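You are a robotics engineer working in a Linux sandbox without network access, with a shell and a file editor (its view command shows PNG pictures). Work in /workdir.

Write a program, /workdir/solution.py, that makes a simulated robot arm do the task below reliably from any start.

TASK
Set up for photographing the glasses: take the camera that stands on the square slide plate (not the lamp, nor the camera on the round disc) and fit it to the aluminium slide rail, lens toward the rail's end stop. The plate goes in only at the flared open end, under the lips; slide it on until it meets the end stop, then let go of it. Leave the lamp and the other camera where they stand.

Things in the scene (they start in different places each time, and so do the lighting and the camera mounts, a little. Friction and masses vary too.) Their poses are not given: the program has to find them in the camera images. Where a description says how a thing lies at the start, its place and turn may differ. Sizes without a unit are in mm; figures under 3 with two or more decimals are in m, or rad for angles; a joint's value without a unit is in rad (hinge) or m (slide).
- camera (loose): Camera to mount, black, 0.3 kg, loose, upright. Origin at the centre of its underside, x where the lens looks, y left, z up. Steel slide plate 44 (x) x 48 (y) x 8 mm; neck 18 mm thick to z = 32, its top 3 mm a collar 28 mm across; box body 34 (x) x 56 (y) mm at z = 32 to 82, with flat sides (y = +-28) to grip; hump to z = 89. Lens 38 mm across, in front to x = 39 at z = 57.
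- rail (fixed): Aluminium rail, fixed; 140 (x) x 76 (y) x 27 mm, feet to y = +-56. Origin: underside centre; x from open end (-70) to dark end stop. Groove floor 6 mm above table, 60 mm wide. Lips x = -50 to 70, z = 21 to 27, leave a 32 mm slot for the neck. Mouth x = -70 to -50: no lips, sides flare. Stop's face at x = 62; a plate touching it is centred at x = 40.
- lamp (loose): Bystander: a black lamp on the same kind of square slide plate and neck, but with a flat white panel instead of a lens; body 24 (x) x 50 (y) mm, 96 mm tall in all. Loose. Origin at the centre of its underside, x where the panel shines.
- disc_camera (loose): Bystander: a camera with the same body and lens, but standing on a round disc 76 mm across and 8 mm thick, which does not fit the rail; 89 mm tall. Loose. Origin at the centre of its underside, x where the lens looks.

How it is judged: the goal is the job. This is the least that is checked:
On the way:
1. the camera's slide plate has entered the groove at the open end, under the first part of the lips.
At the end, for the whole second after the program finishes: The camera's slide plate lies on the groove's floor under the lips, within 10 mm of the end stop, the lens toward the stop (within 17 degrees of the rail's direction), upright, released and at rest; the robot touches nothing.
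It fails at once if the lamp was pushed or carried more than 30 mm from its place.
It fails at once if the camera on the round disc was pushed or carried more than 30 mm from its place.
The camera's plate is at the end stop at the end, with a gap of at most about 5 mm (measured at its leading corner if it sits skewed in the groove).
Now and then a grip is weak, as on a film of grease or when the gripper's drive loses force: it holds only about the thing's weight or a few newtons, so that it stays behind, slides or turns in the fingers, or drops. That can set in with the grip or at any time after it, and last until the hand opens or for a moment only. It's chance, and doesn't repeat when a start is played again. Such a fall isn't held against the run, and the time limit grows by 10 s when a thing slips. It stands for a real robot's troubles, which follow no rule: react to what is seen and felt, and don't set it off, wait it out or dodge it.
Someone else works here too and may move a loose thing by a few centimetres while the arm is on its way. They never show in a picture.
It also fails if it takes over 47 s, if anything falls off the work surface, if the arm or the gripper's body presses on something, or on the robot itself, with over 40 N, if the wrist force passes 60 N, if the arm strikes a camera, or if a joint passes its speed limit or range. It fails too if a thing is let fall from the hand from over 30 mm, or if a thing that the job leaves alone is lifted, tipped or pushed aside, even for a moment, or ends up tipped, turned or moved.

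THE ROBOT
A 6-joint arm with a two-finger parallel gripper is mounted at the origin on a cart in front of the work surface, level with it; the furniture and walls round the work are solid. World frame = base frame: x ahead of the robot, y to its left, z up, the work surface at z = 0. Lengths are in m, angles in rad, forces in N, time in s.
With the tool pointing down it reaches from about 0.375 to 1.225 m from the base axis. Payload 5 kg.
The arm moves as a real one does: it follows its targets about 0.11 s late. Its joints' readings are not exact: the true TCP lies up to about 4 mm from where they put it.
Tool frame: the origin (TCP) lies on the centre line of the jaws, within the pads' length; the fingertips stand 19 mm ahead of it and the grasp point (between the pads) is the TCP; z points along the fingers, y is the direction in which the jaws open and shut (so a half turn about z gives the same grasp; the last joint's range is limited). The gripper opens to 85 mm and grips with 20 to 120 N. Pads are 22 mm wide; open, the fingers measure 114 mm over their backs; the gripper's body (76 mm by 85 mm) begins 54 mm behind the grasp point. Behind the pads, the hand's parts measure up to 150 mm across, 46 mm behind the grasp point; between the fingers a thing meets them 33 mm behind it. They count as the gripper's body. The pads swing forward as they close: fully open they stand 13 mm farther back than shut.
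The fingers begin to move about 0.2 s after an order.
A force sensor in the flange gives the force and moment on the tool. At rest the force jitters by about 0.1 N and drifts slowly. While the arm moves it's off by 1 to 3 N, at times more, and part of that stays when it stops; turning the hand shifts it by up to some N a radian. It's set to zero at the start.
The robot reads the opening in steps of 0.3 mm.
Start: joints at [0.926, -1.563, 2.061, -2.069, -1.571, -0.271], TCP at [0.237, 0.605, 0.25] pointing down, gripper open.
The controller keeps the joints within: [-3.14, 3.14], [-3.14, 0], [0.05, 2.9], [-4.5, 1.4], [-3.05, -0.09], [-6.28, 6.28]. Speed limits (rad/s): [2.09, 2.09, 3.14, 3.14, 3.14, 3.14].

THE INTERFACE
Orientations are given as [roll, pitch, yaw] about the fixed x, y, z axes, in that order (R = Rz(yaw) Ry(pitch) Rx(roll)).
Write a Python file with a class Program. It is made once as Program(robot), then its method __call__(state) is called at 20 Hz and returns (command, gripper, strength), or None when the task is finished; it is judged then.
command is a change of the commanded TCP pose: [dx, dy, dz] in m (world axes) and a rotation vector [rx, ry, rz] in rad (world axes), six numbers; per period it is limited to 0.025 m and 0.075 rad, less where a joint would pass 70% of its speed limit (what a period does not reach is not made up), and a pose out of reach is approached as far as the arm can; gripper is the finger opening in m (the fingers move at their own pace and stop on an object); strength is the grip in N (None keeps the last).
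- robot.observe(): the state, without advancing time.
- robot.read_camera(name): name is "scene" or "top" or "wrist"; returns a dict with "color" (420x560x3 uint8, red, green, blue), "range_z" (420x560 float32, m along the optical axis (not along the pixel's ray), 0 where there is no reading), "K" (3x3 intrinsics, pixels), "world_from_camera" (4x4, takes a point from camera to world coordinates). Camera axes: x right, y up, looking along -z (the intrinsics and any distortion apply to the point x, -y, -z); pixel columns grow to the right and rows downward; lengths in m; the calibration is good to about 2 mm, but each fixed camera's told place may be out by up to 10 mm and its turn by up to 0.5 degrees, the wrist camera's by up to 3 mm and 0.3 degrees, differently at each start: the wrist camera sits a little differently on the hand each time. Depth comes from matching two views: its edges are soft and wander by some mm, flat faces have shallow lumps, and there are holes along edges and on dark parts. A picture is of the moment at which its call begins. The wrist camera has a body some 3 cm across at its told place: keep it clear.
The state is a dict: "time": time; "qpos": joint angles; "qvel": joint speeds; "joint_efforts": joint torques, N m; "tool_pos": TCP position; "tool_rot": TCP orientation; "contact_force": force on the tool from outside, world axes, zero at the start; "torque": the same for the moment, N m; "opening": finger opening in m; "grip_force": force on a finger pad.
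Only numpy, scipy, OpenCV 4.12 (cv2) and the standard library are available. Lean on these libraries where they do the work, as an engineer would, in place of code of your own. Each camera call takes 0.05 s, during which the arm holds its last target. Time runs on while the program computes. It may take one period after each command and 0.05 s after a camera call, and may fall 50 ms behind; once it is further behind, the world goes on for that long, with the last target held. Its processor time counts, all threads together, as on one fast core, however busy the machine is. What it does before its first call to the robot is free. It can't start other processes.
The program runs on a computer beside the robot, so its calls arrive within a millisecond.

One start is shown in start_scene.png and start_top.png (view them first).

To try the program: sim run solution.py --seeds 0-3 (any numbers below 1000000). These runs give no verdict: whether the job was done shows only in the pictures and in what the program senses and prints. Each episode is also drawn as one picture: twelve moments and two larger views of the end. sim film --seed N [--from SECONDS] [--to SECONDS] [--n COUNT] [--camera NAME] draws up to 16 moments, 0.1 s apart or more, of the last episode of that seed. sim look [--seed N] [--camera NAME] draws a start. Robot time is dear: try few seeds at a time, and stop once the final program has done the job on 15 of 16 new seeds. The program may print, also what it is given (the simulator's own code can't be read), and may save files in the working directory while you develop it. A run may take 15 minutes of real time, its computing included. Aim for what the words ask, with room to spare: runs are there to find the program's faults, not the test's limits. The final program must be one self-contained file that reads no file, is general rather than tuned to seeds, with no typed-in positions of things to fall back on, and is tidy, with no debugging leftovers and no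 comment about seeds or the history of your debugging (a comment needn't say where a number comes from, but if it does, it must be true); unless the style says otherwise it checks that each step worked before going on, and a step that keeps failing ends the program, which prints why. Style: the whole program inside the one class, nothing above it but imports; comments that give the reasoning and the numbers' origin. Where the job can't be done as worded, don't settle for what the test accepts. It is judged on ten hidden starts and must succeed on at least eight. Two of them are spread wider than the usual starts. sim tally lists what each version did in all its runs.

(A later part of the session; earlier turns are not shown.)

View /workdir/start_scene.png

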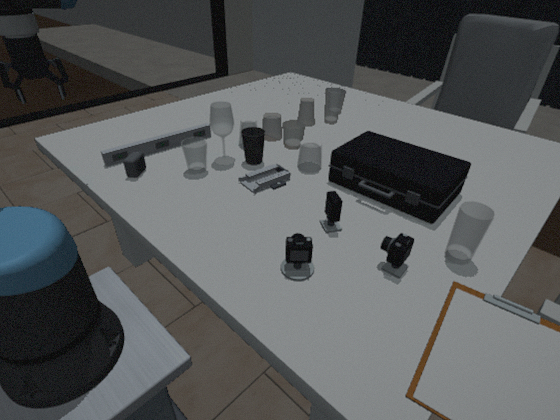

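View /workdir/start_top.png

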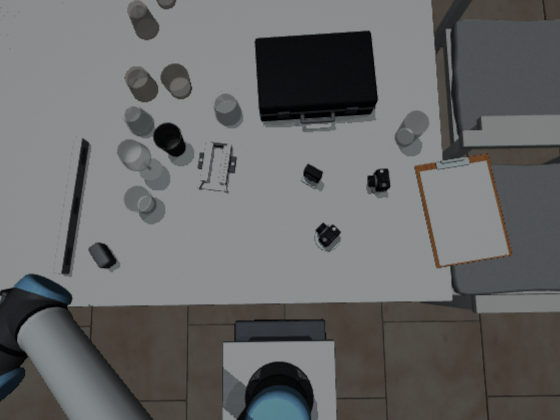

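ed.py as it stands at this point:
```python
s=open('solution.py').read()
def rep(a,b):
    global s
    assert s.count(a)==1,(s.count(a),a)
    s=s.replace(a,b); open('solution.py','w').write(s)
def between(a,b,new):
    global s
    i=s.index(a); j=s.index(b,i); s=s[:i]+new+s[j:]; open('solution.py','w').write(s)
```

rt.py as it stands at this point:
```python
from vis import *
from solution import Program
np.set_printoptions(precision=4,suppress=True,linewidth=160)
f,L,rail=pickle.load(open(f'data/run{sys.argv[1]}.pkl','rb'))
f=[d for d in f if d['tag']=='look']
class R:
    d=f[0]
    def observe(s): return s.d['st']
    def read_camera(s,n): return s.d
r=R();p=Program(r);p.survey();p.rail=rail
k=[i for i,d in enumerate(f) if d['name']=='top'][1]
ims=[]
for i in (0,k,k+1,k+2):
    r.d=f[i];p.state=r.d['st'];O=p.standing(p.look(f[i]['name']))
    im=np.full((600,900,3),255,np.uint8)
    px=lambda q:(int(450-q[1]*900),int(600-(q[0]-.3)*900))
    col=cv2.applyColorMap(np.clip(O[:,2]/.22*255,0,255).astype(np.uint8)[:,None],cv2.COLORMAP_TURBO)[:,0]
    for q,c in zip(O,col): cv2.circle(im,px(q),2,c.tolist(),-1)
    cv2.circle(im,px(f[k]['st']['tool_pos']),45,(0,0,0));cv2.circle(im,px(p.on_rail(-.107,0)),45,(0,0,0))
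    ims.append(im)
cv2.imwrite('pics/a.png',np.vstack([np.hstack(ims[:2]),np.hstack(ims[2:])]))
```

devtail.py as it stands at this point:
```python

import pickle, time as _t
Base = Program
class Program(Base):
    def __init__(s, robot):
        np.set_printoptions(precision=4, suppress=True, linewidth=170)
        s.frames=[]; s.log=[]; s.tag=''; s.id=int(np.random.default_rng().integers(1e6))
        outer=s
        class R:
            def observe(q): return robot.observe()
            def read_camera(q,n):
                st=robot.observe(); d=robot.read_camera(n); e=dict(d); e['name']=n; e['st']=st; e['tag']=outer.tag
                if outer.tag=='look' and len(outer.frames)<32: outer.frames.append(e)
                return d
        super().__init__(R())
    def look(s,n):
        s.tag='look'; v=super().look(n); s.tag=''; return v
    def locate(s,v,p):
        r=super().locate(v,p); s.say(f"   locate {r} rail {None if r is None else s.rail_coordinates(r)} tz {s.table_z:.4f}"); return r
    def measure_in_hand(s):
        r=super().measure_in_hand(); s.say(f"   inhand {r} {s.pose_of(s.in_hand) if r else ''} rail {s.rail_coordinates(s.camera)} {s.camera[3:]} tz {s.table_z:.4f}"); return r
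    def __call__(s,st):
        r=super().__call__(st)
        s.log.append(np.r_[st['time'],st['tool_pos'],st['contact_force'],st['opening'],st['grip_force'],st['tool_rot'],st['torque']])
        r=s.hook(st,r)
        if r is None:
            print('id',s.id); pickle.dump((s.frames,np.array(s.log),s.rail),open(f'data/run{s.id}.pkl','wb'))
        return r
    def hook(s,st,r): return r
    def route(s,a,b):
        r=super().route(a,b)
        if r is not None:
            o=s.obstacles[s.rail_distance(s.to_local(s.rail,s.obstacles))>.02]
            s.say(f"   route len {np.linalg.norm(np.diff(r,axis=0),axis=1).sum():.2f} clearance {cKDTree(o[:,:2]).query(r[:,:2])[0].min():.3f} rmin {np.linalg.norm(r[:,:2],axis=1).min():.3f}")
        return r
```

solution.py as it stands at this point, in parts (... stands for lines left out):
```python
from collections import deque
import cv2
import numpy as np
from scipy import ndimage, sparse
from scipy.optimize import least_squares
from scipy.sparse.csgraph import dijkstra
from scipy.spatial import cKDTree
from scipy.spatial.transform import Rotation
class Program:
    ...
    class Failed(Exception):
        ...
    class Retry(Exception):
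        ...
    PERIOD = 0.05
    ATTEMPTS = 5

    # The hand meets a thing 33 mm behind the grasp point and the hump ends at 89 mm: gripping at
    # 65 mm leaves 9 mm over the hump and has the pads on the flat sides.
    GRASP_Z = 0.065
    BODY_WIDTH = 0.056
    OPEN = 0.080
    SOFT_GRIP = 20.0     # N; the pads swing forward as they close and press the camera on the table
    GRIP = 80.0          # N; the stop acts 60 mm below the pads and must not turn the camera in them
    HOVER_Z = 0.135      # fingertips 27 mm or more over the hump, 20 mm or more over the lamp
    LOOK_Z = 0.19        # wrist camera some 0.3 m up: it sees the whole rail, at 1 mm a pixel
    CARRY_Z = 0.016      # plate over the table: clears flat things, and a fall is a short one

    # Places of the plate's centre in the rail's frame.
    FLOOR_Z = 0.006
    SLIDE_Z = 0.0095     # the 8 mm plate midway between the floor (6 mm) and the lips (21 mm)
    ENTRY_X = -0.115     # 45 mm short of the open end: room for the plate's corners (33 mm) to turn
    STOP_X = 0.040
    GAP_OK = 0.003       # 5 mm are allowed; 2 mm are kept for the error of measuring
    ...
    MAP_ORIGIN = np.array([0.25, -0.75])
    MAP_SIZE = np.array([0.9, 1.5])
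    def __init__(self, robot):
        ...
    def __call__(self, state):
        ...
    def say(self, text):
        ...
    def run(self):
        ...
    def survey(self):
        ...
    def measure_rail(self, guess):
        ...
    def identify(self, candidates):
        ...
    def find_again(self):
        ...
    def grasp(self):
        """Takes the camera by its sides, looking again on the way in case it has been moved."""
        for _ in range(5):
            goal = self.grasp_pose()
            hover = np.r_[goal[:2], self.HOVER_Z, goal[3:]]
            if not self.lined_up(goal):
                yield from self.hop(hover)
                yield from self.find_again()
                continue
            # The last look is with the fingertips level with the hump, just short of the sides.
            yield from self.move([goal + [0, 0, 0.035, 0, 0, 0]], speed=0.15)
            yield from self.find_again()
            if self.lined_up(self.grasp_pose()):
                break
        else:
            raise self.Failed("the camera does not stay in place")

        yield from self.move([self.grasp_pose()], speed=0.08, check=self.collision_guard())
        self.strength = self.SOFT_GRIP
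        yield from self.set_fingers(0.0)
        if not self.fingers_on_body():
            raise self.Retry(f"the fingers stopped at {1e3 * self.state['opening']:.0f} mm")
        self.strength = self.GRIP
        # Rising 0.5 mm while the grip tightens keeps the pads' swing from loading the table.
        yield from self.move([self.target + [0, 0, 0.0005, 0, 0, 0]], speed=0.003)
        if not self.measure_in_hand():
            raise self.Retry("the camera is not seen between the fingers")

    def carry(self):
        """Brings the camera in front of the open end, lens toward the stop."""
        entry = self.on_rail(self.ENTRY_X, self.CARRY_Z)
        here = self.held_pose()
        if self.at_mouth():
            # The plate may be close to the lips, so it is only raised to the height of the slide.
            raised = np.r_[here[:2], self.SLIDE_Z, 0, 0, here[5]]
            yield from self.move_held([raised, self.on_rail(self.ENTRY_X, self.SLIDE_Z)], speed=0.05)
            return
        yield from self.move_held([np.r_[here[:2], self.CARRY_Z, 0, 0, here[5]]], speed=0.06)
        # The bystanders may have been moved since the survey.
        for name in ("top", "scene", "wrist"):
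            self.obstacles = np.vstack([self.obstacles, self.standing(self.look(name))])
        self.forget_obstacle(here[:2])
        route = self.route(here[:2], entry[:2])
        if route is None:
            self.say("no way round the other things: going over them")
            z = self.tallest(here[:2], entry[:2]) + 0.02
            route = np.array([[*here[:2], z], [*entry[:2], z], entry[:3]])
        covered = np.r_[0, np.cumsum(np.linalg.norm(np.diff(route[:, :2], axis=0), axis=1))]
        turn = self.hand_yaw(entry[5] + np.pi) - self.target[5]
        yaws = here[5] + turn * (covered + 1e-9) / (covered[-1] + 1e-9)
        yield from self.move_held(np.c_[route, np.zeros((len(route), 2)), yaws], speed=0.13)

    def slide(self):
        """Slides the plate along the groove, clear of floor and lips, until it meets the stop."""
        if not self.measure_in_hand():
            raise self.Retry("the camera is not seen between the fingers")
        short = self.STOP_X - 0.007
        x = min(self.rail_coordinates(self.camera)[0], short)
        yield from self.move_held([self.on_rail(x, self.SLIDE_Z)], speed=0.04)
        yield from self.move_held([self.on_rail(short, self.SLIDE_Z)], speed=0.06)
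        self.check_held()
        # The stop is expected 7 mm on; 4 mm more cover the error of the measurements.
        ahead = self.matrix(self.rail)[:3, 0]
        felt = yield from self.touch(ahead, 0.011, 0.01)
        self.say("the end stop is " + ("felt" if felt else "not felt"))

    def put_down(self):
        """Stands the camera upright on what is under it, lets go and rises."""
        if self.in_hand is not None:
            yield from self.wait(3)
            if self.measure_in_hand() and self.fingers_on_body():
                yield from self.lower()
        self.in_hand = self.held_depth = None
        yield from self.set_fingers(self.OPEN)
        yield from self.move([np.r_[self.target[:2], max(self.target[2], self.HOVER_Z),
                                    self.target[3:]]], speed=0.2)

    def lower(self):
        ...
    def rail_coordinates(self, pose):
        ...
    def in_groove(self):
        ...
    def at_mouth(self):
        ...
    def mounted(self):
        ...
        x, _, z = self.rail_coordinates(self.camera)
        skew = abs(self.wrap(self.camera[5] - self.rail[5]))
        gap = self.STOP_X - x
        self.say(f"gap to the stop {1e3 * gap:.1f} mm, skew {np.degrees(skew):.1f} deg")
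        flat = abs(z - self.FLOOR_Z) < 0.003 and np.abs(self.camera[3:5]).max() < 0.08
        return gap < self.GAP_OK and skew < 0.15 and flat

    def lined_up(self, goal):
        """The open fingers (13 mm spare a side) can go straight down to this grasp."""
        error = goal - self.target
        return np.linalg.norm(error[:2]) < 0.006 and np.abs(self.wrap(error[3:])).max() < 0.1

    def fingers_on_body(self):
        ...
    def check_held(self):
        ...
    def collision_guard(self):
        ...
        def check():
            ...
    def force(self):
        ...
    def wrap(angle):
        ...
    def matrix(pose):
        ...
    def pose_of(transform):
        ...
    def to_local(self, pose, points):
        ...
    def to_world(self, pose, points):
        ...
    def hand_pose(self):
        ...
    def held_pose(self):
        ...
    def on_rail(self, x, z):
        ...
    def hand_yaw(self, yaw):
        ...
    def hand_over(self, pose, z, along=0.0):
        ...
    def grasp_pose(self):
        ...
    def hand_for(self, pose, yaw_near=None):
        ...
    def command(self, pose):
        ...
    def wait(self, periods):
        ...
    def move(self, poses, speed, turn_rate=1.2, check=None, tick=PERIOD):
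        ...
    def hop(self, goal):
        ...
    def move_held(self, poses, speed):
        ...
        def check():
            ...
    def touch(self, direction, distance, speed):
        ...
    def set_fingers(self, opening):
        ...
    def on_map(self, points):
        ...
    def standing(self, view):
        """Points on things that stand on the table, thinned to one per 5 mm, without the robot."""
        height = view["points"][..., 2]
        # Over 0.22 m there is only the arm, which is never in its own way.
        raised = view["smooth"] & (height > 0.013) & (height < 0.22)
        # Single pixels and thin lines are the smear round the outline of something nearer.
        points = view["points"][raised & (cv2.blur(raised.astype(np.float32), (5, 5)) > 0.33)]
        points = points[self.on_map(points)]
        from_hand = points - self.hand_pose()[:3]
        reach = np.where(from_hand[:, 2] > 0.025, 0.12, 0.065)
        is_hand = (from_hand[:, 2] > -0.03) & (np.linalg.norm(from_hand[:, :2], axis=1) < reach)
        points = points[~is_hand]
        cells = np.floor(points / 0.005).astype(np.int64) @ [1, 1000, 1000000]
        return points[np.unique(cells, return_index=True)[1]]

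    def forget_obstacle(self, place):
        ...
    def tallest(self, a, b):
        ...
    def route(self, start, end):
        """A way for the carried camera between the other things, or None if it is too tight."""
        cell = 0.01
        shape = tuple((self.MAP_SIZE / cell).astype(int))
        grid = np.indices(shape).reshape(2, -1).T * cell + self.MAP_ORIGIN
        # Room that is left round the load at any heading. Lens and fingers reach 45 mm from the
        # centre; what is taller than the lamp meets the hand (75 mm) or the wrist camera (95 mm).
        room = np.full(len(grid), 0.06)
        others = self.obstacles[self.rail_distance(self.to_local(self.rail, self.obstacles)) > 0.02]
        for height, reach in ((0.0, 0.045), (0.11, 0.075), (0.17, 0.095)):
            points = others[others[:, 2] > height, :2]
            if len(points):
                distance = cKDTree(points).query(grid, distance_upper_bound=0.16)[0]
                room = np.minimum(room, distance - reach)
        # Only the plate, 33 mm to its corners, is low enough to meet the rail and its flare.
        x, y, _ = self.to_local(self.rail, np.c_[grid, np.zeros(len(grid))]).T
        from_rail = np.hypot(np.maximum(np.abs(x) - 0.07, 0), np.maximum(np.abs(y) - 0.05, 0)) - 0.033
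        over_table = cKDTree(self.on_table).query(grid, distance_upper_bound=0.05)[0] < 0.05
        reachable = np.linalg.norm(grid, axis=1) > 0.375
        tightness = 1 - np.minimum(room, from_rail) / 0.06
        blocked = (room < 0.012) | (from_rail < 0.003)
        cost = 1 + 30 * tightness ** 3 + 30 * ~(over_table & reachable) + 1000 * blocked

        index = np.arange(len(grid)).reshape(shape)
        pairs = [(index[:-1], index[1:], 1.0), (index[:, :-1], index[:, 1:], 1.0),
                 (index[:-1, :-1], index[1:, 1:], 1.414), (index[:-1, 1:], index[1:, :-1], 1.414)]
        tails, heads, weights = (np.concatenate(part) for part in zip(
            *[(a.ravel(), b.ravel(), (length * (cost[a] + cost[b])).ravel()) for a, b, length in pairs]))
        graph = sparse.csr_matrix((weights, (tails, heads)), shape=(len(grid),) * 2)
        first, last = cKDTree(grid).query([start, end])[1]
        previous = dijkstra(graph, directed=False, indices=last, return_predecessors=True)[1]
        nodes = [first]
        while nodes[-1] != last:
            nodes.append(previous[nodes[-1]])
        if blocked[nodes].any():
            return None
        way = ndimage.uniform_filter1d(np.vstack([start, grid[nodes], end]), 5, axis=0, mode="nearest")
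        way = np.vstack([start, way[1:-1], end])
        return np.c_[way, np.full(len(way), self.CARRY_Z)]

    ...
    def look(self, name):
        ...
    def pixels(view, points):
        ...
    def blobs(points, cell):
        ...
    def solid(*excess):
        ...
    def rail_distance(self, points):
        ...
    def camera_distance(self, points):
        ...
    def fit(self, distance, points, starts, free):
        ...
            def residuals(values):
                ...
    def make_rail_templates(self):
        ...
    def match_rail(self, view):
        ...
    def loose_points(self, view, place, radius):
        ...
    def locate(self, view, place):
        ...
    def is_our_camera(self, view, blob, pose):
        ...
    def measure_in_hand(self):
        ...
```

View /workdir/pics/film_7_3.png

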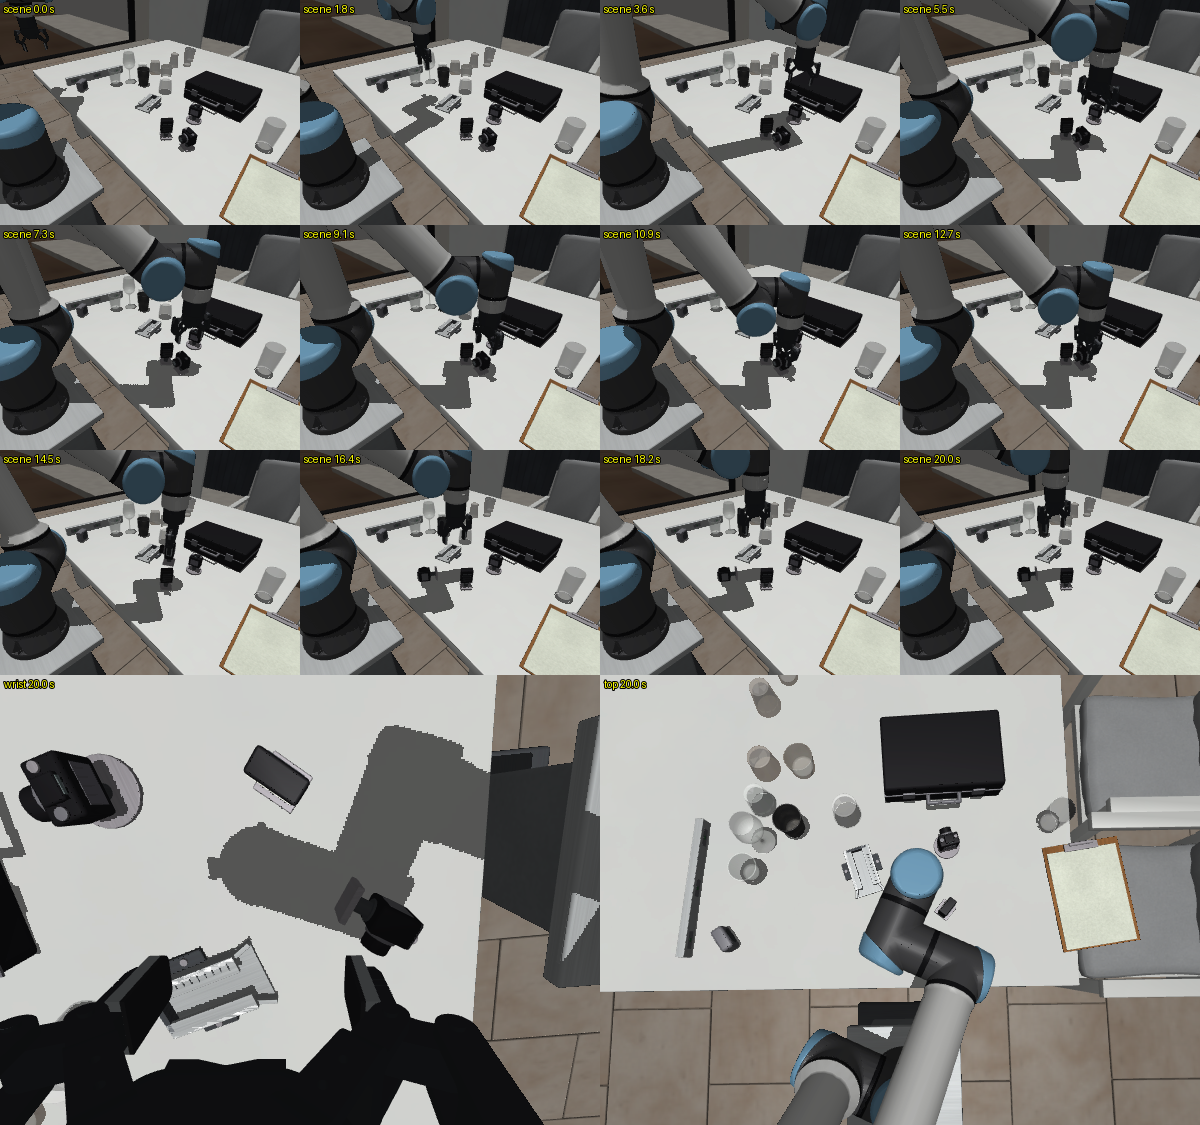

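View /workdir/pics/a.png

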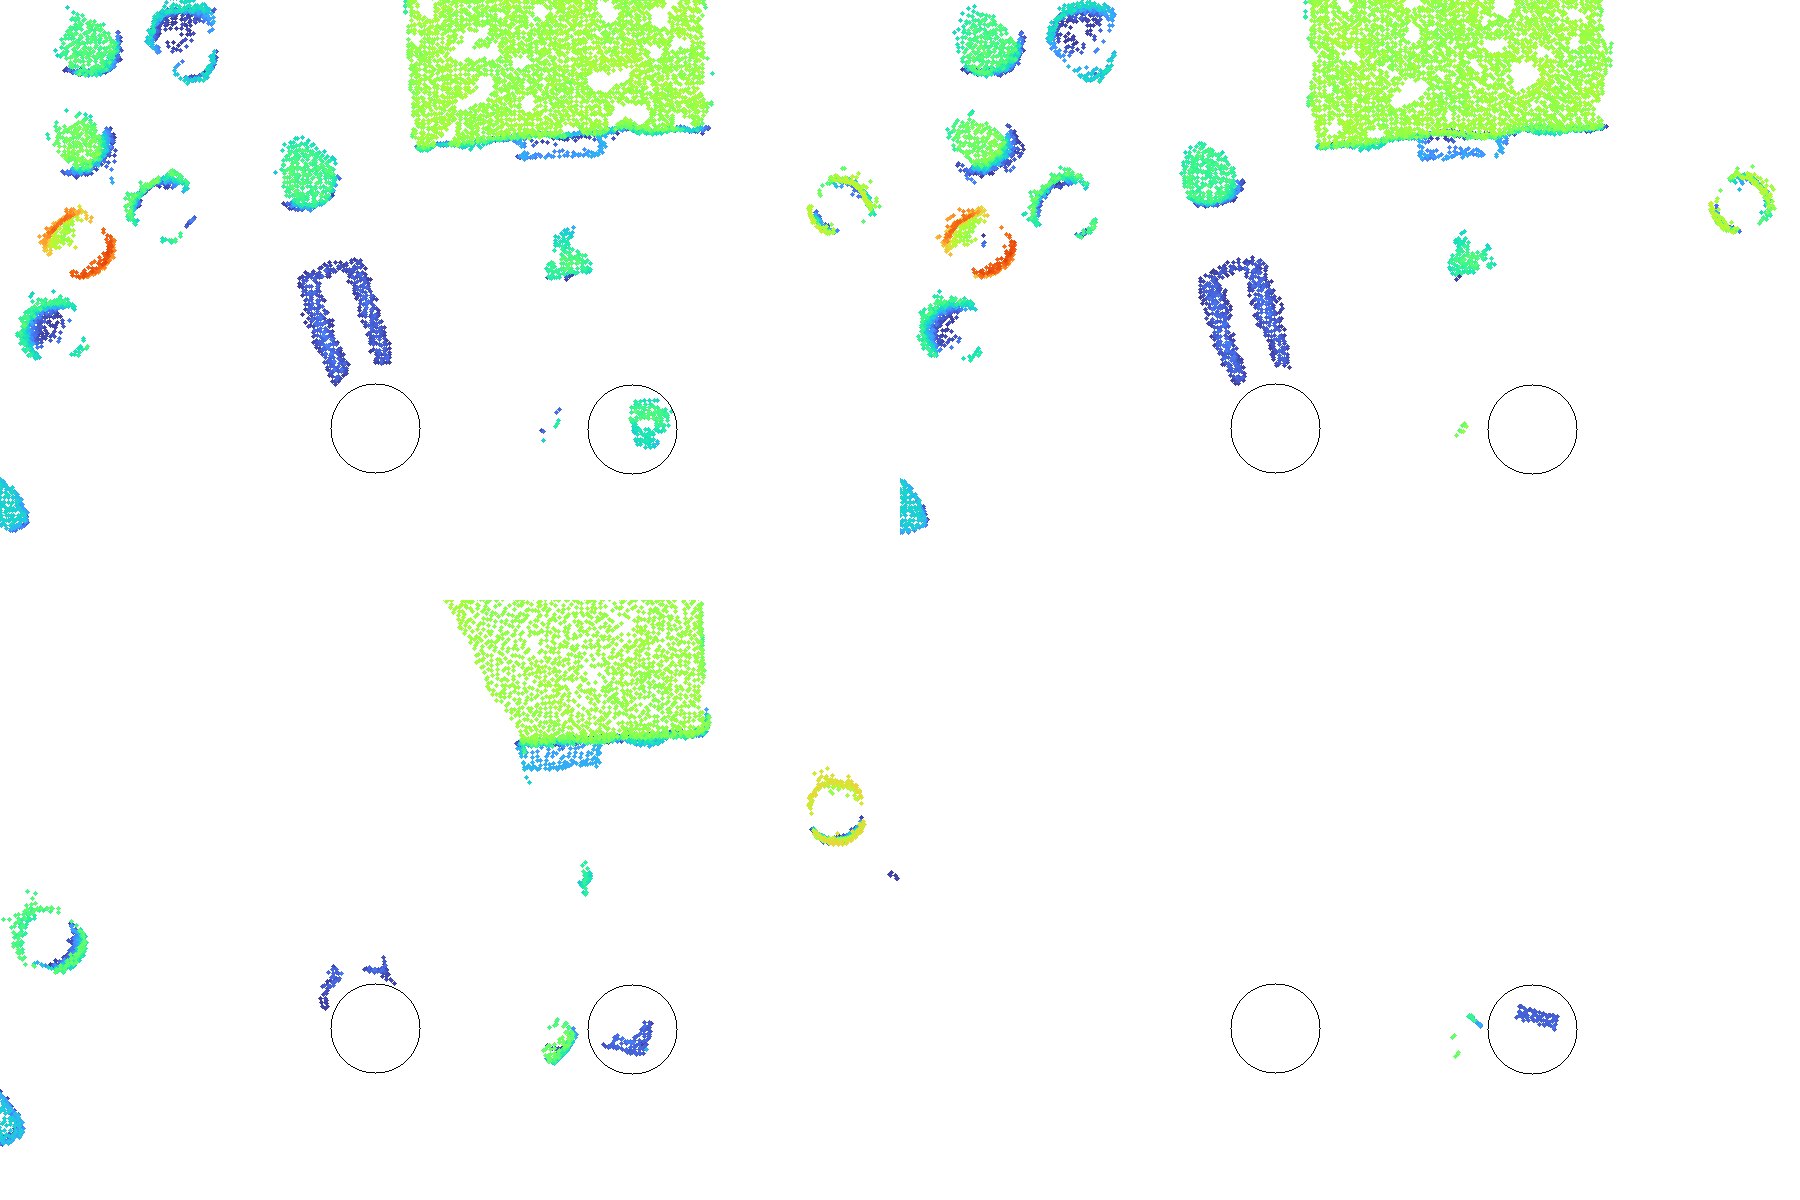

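```bash
cd /workdir; python3 - <<'E'
from ed import *
between('''        height = view["points"][..., 2]
        # Over 0.22''',"        points = points[self.on_map",'''        height, depth = view["points"][..., 2], view["depth"]
        # A thing as thin as the lamp is all edge to the fixed cameras, so the near side of an
        # edge counts too. Over 0.22 m there is only the arm.
        nearest = cv2.erode(np.where(view["valid"], depth, np.float32(9)), np.ones((7, 7), np.uint8))
        solid = view["smooth"] | (view["valid"] & (depth < nearest + 0.035))
        raised = solid & (height > 0.013) & (height < 0.22)
        # Single pixels and thin lines are the smear round the outline of something nearer.
        points = view["points"][raised & (cv2.blur(raised.astype(np.float32), (5, 5)) > 0.33)]
''')
rep("    OPEN = 0.080\n","    OPEN = 0.070         # 7 mm a side: twice the error of aiming, yet slim beside a bystander\n")
rep('''        """The open fingers (13 mm spare a side) can go straight down to this grasp."""
        error = goal - self.target
        return np.linalg.norm(error[:2]) < 0.006''','''        """The hand is so nearly over this grasp that it can correct the rest on the way down."""
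        error = goal - self.target
        return np.linalg.norm(error[:2]) < tolerance''')
rep("def lined_up(self, goal):","def lined_up(self, goal, tolerance):")
rep("if not self.lined_up(goal):","if not self.lined_up(goal, 0.010):")
rep("if self.lined_up(self.grasp_pose()):","if self.lined_up(self.grasp_pose(), 0.003):")
rep("        others = self.obstacles[self.rail_distance(self.to_local(self.rail, self.obstacles)) > 0.02]\n",
"""        is_rail = self.rail_distance(self.to_local(self.rail, self.obstacles)) < 0.035
        others = self.obstacles[~(is_rail & (self.obstacles[:, 2] < 0.04))]
""")
rep('''        """A way for the carried camera between the other things, or None if it is too tight."""''','''        """A low way for the carried camera between the other things, or None if it is too tight.

        Each row is x, y, z and whether there is room to turn there.
        """''')
rep("+ 1000 * blocked","+ 1000 * tightness ** 3 * blocked")
between("        if blocked[nodes].any():","    # ----",'''        # The camera may stand close to something, as long as the way leads off from it at once.
        tight = blocked[nodes]
        if tight[5:].any() or room[nodes].min() < min(room[first] - 0.002, 0.012):
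            return None
        way = ndimage.uniform_filter1d(grid[nodes], 5, axis=0, mode="nearest")
        way = np.vstack([start, way, end])
        free = np.r_[False, ~ndimage.binary_dilation(tight), True]
        return np.c_[way, np.full(len(way), self.CARRY_Z), free]

''')
between("            route = np.array([[*here[:2], z]","    def slide(",'''            route = np.array([[*here[:2], z, 0], [*entry[:2], z, 1], [*entry[:3], 0]])
        # The turn is spread over the part of the way that has room for it.
        legs = np.linalg.norm(np.diff(route[:, :2], axis=0), axis=1) + 1e-6
        covered = np.r_[0, np.cumsum(legs * route[1:, 3])]
        turn = self.hand_yaw(entry[5] + np.pi) - self.target[5]
        yaws = here[5] + turn * covered / covered[-1]
        yield from self.move_held(np.c_[route[:, :3], np.zeros((len(route), 2)), yaws], speed=0.13)

''')
rep('''        self.in_hand = self.held_depth = None
''','''        self.in_hand = self.held_depth = None
''')
E
python3 rt.py 320928; sed -i 's/np.diff(r,axis=0)/np.diff(r[:,:2],axis=0)/' devtail.py; . mk.sh
mk i1.py "s.camera[2]>.012 and np.linalg.norm(s.camera[:2]-s.on_rail(-.115,0)[:2])<.15" 9
sim run i1.py --seeds 3;sim run i1.py --seeds 7-8
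```

View /workdir/pics/a.png

```text
seed 3: ran (33.5 s, 0.5 s of it while the program computed)
  peaks (forces smoothed over 0.04 s; joint_speed as a share of its limit): {'wrist_N': 11.65, 'joint_speed': 0.56}; upsets: ['camera was moved 25 mm at 3.4 s']
  printed:
    [  2.7 s] rail at [0.593 0.113], heading 17 deg
    [  4.0 s]    locate None rail None tz 0.0025
    [  5.1 s]    locate [ 0.4877 -0.2017 -0.0004 -0.001  -0.0004  2.8857] rail [-0.1908 -0.2716 -0.0004] tz 0.0022
    [  5.1 s] camera at [ 0.488 -0.202], heading 165 deg
    [  8.9 s]    locate [ 0.489  -0.2031 -0.0003 -0.0008  0.0062  2.8809] rail [-0.19   -0.2733 -0.0003] tz 0.0014
    [  9.6 s]    locate [ 0.4893 -0.2031 -0.0003  0.0024  0.011   2.8828] rail [-0.1897 -0.2734 -0.0003] tz 0.0013
    [ 11.5 s]    inhand True [ 0.0009  0.001   0.0656 -3.1392 -0.0131  3.1301] rail [-0.1899 -0.2742 -0.0004] [0.0024 0.0132 2.8943] tz 0.0012
    [ 12.5 s]    route len 0.86 clearance 0.057 rmin 0.379
    [ 18.2 s]    INJECT
    [ 18.5 s] trying again: the camera has slipped in the fingers
    [ 18.7 s]    inhand True [ 0.0024 -0.0011  0.0815 -3.139  -0.0217  3.1101] rail [-0.2037 -0.0401 -0.0004] [-0.0001  0.0087  0.6161] tz 0.0019
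    [ 20.2 s]    locate [ 0.4095  0.0175 -0.0004  0.0021  0.0038  0.6175] rail [-0.2031 -0.0392 -0.0004] tz 0.0021
    [ 20.9 s]    locate [ 0.4094  0.017  -0.0004 -0.0002  0.0074  0.6217] rail [-0.2033 -0.0396 -0.0004] tz 0.0020
    [ 22.9 s]    inhand True [ 0.0006 -0.0005  0.0655  3.1413 -0.0088  3.1335] rail [-0.2033 -0.0401 -0.0003] [-0.0002  0.009   0.6298] tz 0.0019
    [ 23.7 s]    route len 0.10 clearance 0.065 rmin 0.410
    [ 25.0 s]    inhand True [ 0.0001 -0.0007  0.0653  3.1413 -0.0089  3.1324] rail [-0.1148 -0.      0.0157] [0.0003 0.0008 0.2993] tz 0.0022
    [ 29.3 s] the end stop is felt
    [ 29.5 s]    inhand True [ 0.0001 -0.0003  0.0654  3.1413 -0.0078  3.1337] rail [0.0385 0.0006 0.0089] [ 0.0003 -0.0001  0.2887] tz 0.0023
    [ 32.1 s]    locate [ 0.63    0.1251  0.0056  0.0052 -0.0004  0.2784] rail [0.039  0.0008 0.0056] tz 0.0024
    [ 32.1 s] gap to the stop 1.0 mm, skew 0.7 deg
    [ 32.1 s] done: the camera stands at the end stop
    id 191341
seed 3 drawn, picture: /workdir/pics/film_9_3.png
1 run
seed 7: ran (35.35 s, 0.55 s of it while the program computed)
  peaks (forces smoothed over 0.04 s; joint_speed as a share of its limit): {'wrist_N': 11.81, 'joint_speed': 0.55}
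  printed:
    [  2.3 s] rail at [0.572 0.2  ], heading -8 deg
    [  3.8 s]    locate None rail None tz 0.0027
    [  4.9 s]    locate [ 0.4827 -0.2    -0.0007  0.0002 -0.0017  1.4967] rail [-0.0365 -0.4088 -0.0007] tz 0.0025
    [  4.9 s] camera at [ 0.483 -0.2  ], heading 86 deg
    [  6.9 s]    locate [ 0.4831 -0.2005 -0.0005  0.0057  0.0072  1.4838] rail [-0.036  -0.4093 -0.0005] tz 0.0014
    [  7.6 s]    locate [ 0.4834 -0.2006 -0.0006  0.0017  0.0117  1.4809] rail [-0.0356 -0.4093 -0.0006] tz 0.0012
    [  9.5 s]    inhand True [ 0.0009 -0.0013  0.0655 -3.14   -0.0118  3.1323] rail [-0.0343 -0.4093 -0.0006] [0.0017 0.0118 1.4902] tz 0.0011
    [ 10.4 s]    route len 0.75 clearance 0.064 rmin 0.378
    [ 15.2 s]    INJECT
    [ 15.5 s] trying again: the camera has slipped in the fingers
    [ 15.7 s]    inhand True [-0.0041 -0.0025  0.0813 -3.1402 -0.0198 -3.1334] rail [-0.157  -0.0872 -0.0005] [-0.0001  0.008   0.121 ] tz 0.0021
    [ 17.1 s]    locate [ 0.4053  0.1353 -0.0005  0.0029  0.0074  0.1294] rail [-0.1571 -0.0865 -0.0005] tz 0.0023
    [ 17.9 s]    locate None rail None tz 0.0022
    [ 18.7 s]    locate [ 0.4063  0.1357 -0.0005  0.0056 -0.0004  0.1344] rail [-0.1562 -0.086  -0.0005] tz 0.0026
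    [ 19.5 s]    locate [ 0.4054  0.1354 -0.0005  0.0017  0.0053  0.1213] rail [-0.157  -0.0864 -0.0005] tz 0.0024
    [ 20.3 s]    locate [ 0.4053  0.1353 -0.0005  0.0017  0.0086  0.1231] rail [-0.1571 -0.0865 -0.0005] tz 0.0022
    [ 22.3 s]    inhand True [ 0.0008 -0.0012  0.0657 -3.14   -0.0124  3.1346] rail [-0.157  -0.0878 -0.0005] [0.0017 0.0126 0.1301] tz 0.0020
    [ 23.2 s]    route len 0.41 clearance 0.055 rmin 0.378
    [ 26.8 s]    inhand True [ 0.0005 -0.0012  0.0656 -3.1399 -0.0115  3.1317] rail [-0.115   0.      0.0157] [-0.0001 -0.0003 -0.1216] tz 0.0022
    [ 31.1 s] the end stop is felt
    [ 31.3 s]    inhand True [ 0.0007 -0.0009  0.0658 -3.14   -0.0127  3.1364] rail [0.039  0.0002 0.009 ] [-0.0001  0.002  -0.1362] tz 0.0023
    [ 34.0 s]    locate [ 0.6112  0.1957  0.0053  0.0015  0.0055 -0.1503] rail [0.0391 0.0003 0.0053] tz 0.0025
    [ 34.0 s] gap to the stop 0.9 mm, skew 1.1 deg
    [ 34.0 s] done: the camera stands at the end stop
    id 657818
seed 8: ran (32.97 s, 0.38 s of it while the program computed)
  peaks (forces smoothed over 0.04 s; joint_speed as a share of its limit): {'wrist_N': 10.84, 'joint_speed': 0.5}; upsets: ['camera was moved 16 mm at 4.1 s']
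  printed:
    [  2.8 s] rail at [0.53  0.238], heading 30 deg
    [  4.9 s]    locate None rail None tz 0.0026
    [  5.7 s]    locate [ 0.5267 -0.1876 -0.0008 -0.0001 -0.0025 -1.0439] rail [-0.2166 -0.366  -0.0008] tz 0.0026
    [  5.7 s] camera at [ 0.527 -0.188], heading -60 deg
    [  7.6 s]    locate [ 0.5241 -0.1868 -0.0007  0.0019  0.0069 -1.0387] rail [-0.2185 -0.364  -0.0007] tz 0.0028
    [  8.4 s]    locate [ 0.5242 -0.1864 -0.0007  0.0006  0.0082 -1.0474] rail [-0.2182 -0.3637 -0.0007] tz 0.0026
    [ 10.3 s]    inhand True [ 0.0011 -0.0013  0.0656 -3.1411 -0.0147  3.1402] rail [-0.2195 -0.3632 -0.0006] [ 0.0006  0.0147 -1.046 ] tz 0.0024
    [ 11.1 s]    route len 0.78 clearance 0.060 rmin 0.432
    [ 15.8 s]    INJECT
    [ 16.1 s] trying again: the camera has slipped in the fingers
    [ 16.3 s]    inhand True [-0.0056 -0.0027  0.0825 -3.1416 -0.0298 -3.107 ] rail [-0.1359 -0.1145 -0.0006] [-0.0001  0.0151  0.2148] tz 0.0023
    [ 17.7 s]    locate [ 0.4704  0.0706 -0.0006 -0.0013  0.01    0.2135] rail [-0.1357 -0.1144 -0.0006] tz 0.0026
    [ 18.5 s]    locate [ 0.4704  0.0708 -0.0006 -0.0006  0.0084  0.2055] rail [-0.1356 -0.1143 -0.0006] tz 0.0024
    [ 20.4 s]    inhand True [ 0.0007 -0.0022  0.0657  3.1409 -0.0113  3.1402] rail [-0.1365 -0.1162 -0.0006] [-0.0006  0.0114  0.2069] tz 0.0022
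    [ 21.3 s] no way round the other things: going over them
    [ 24.5 s]    inhand True [ 0.0012 -0.0021  0.0657  3.1409 -0.0155  3.138 ] rail [-0.1158  0.0003  0.0158] [0.0004 0.0049 0.5293] tz 0.0023
    [ 28.8 s] the end stop is felt
    [ 29.0 s]    inhand True [ 0.001  -0.0019  0.0658  3.1409 -0.0138  3.1374] rail [0.0384 0.0003 0.009 ] [ 0.0003 -0.0008  0.5264] tz 0.0024
    [ 31.6 s]    locate [0.5638 0.2571 0.0053 0.0052 0.003  0.5219] rail [0.0387 0.0001 0.0053] tz 0.0027
    [ 31.6 s] gap to the stop 1.3 mm, skew 0.2 deg
    [ 31.6 s] done: the camera stands at the end stop
    id 677647
seed 7 drawn, picture: /workdir/pics/film_11_7.png
seed 8 drawn, picture: /workdir/pics/film_11_8.png
2 run
```

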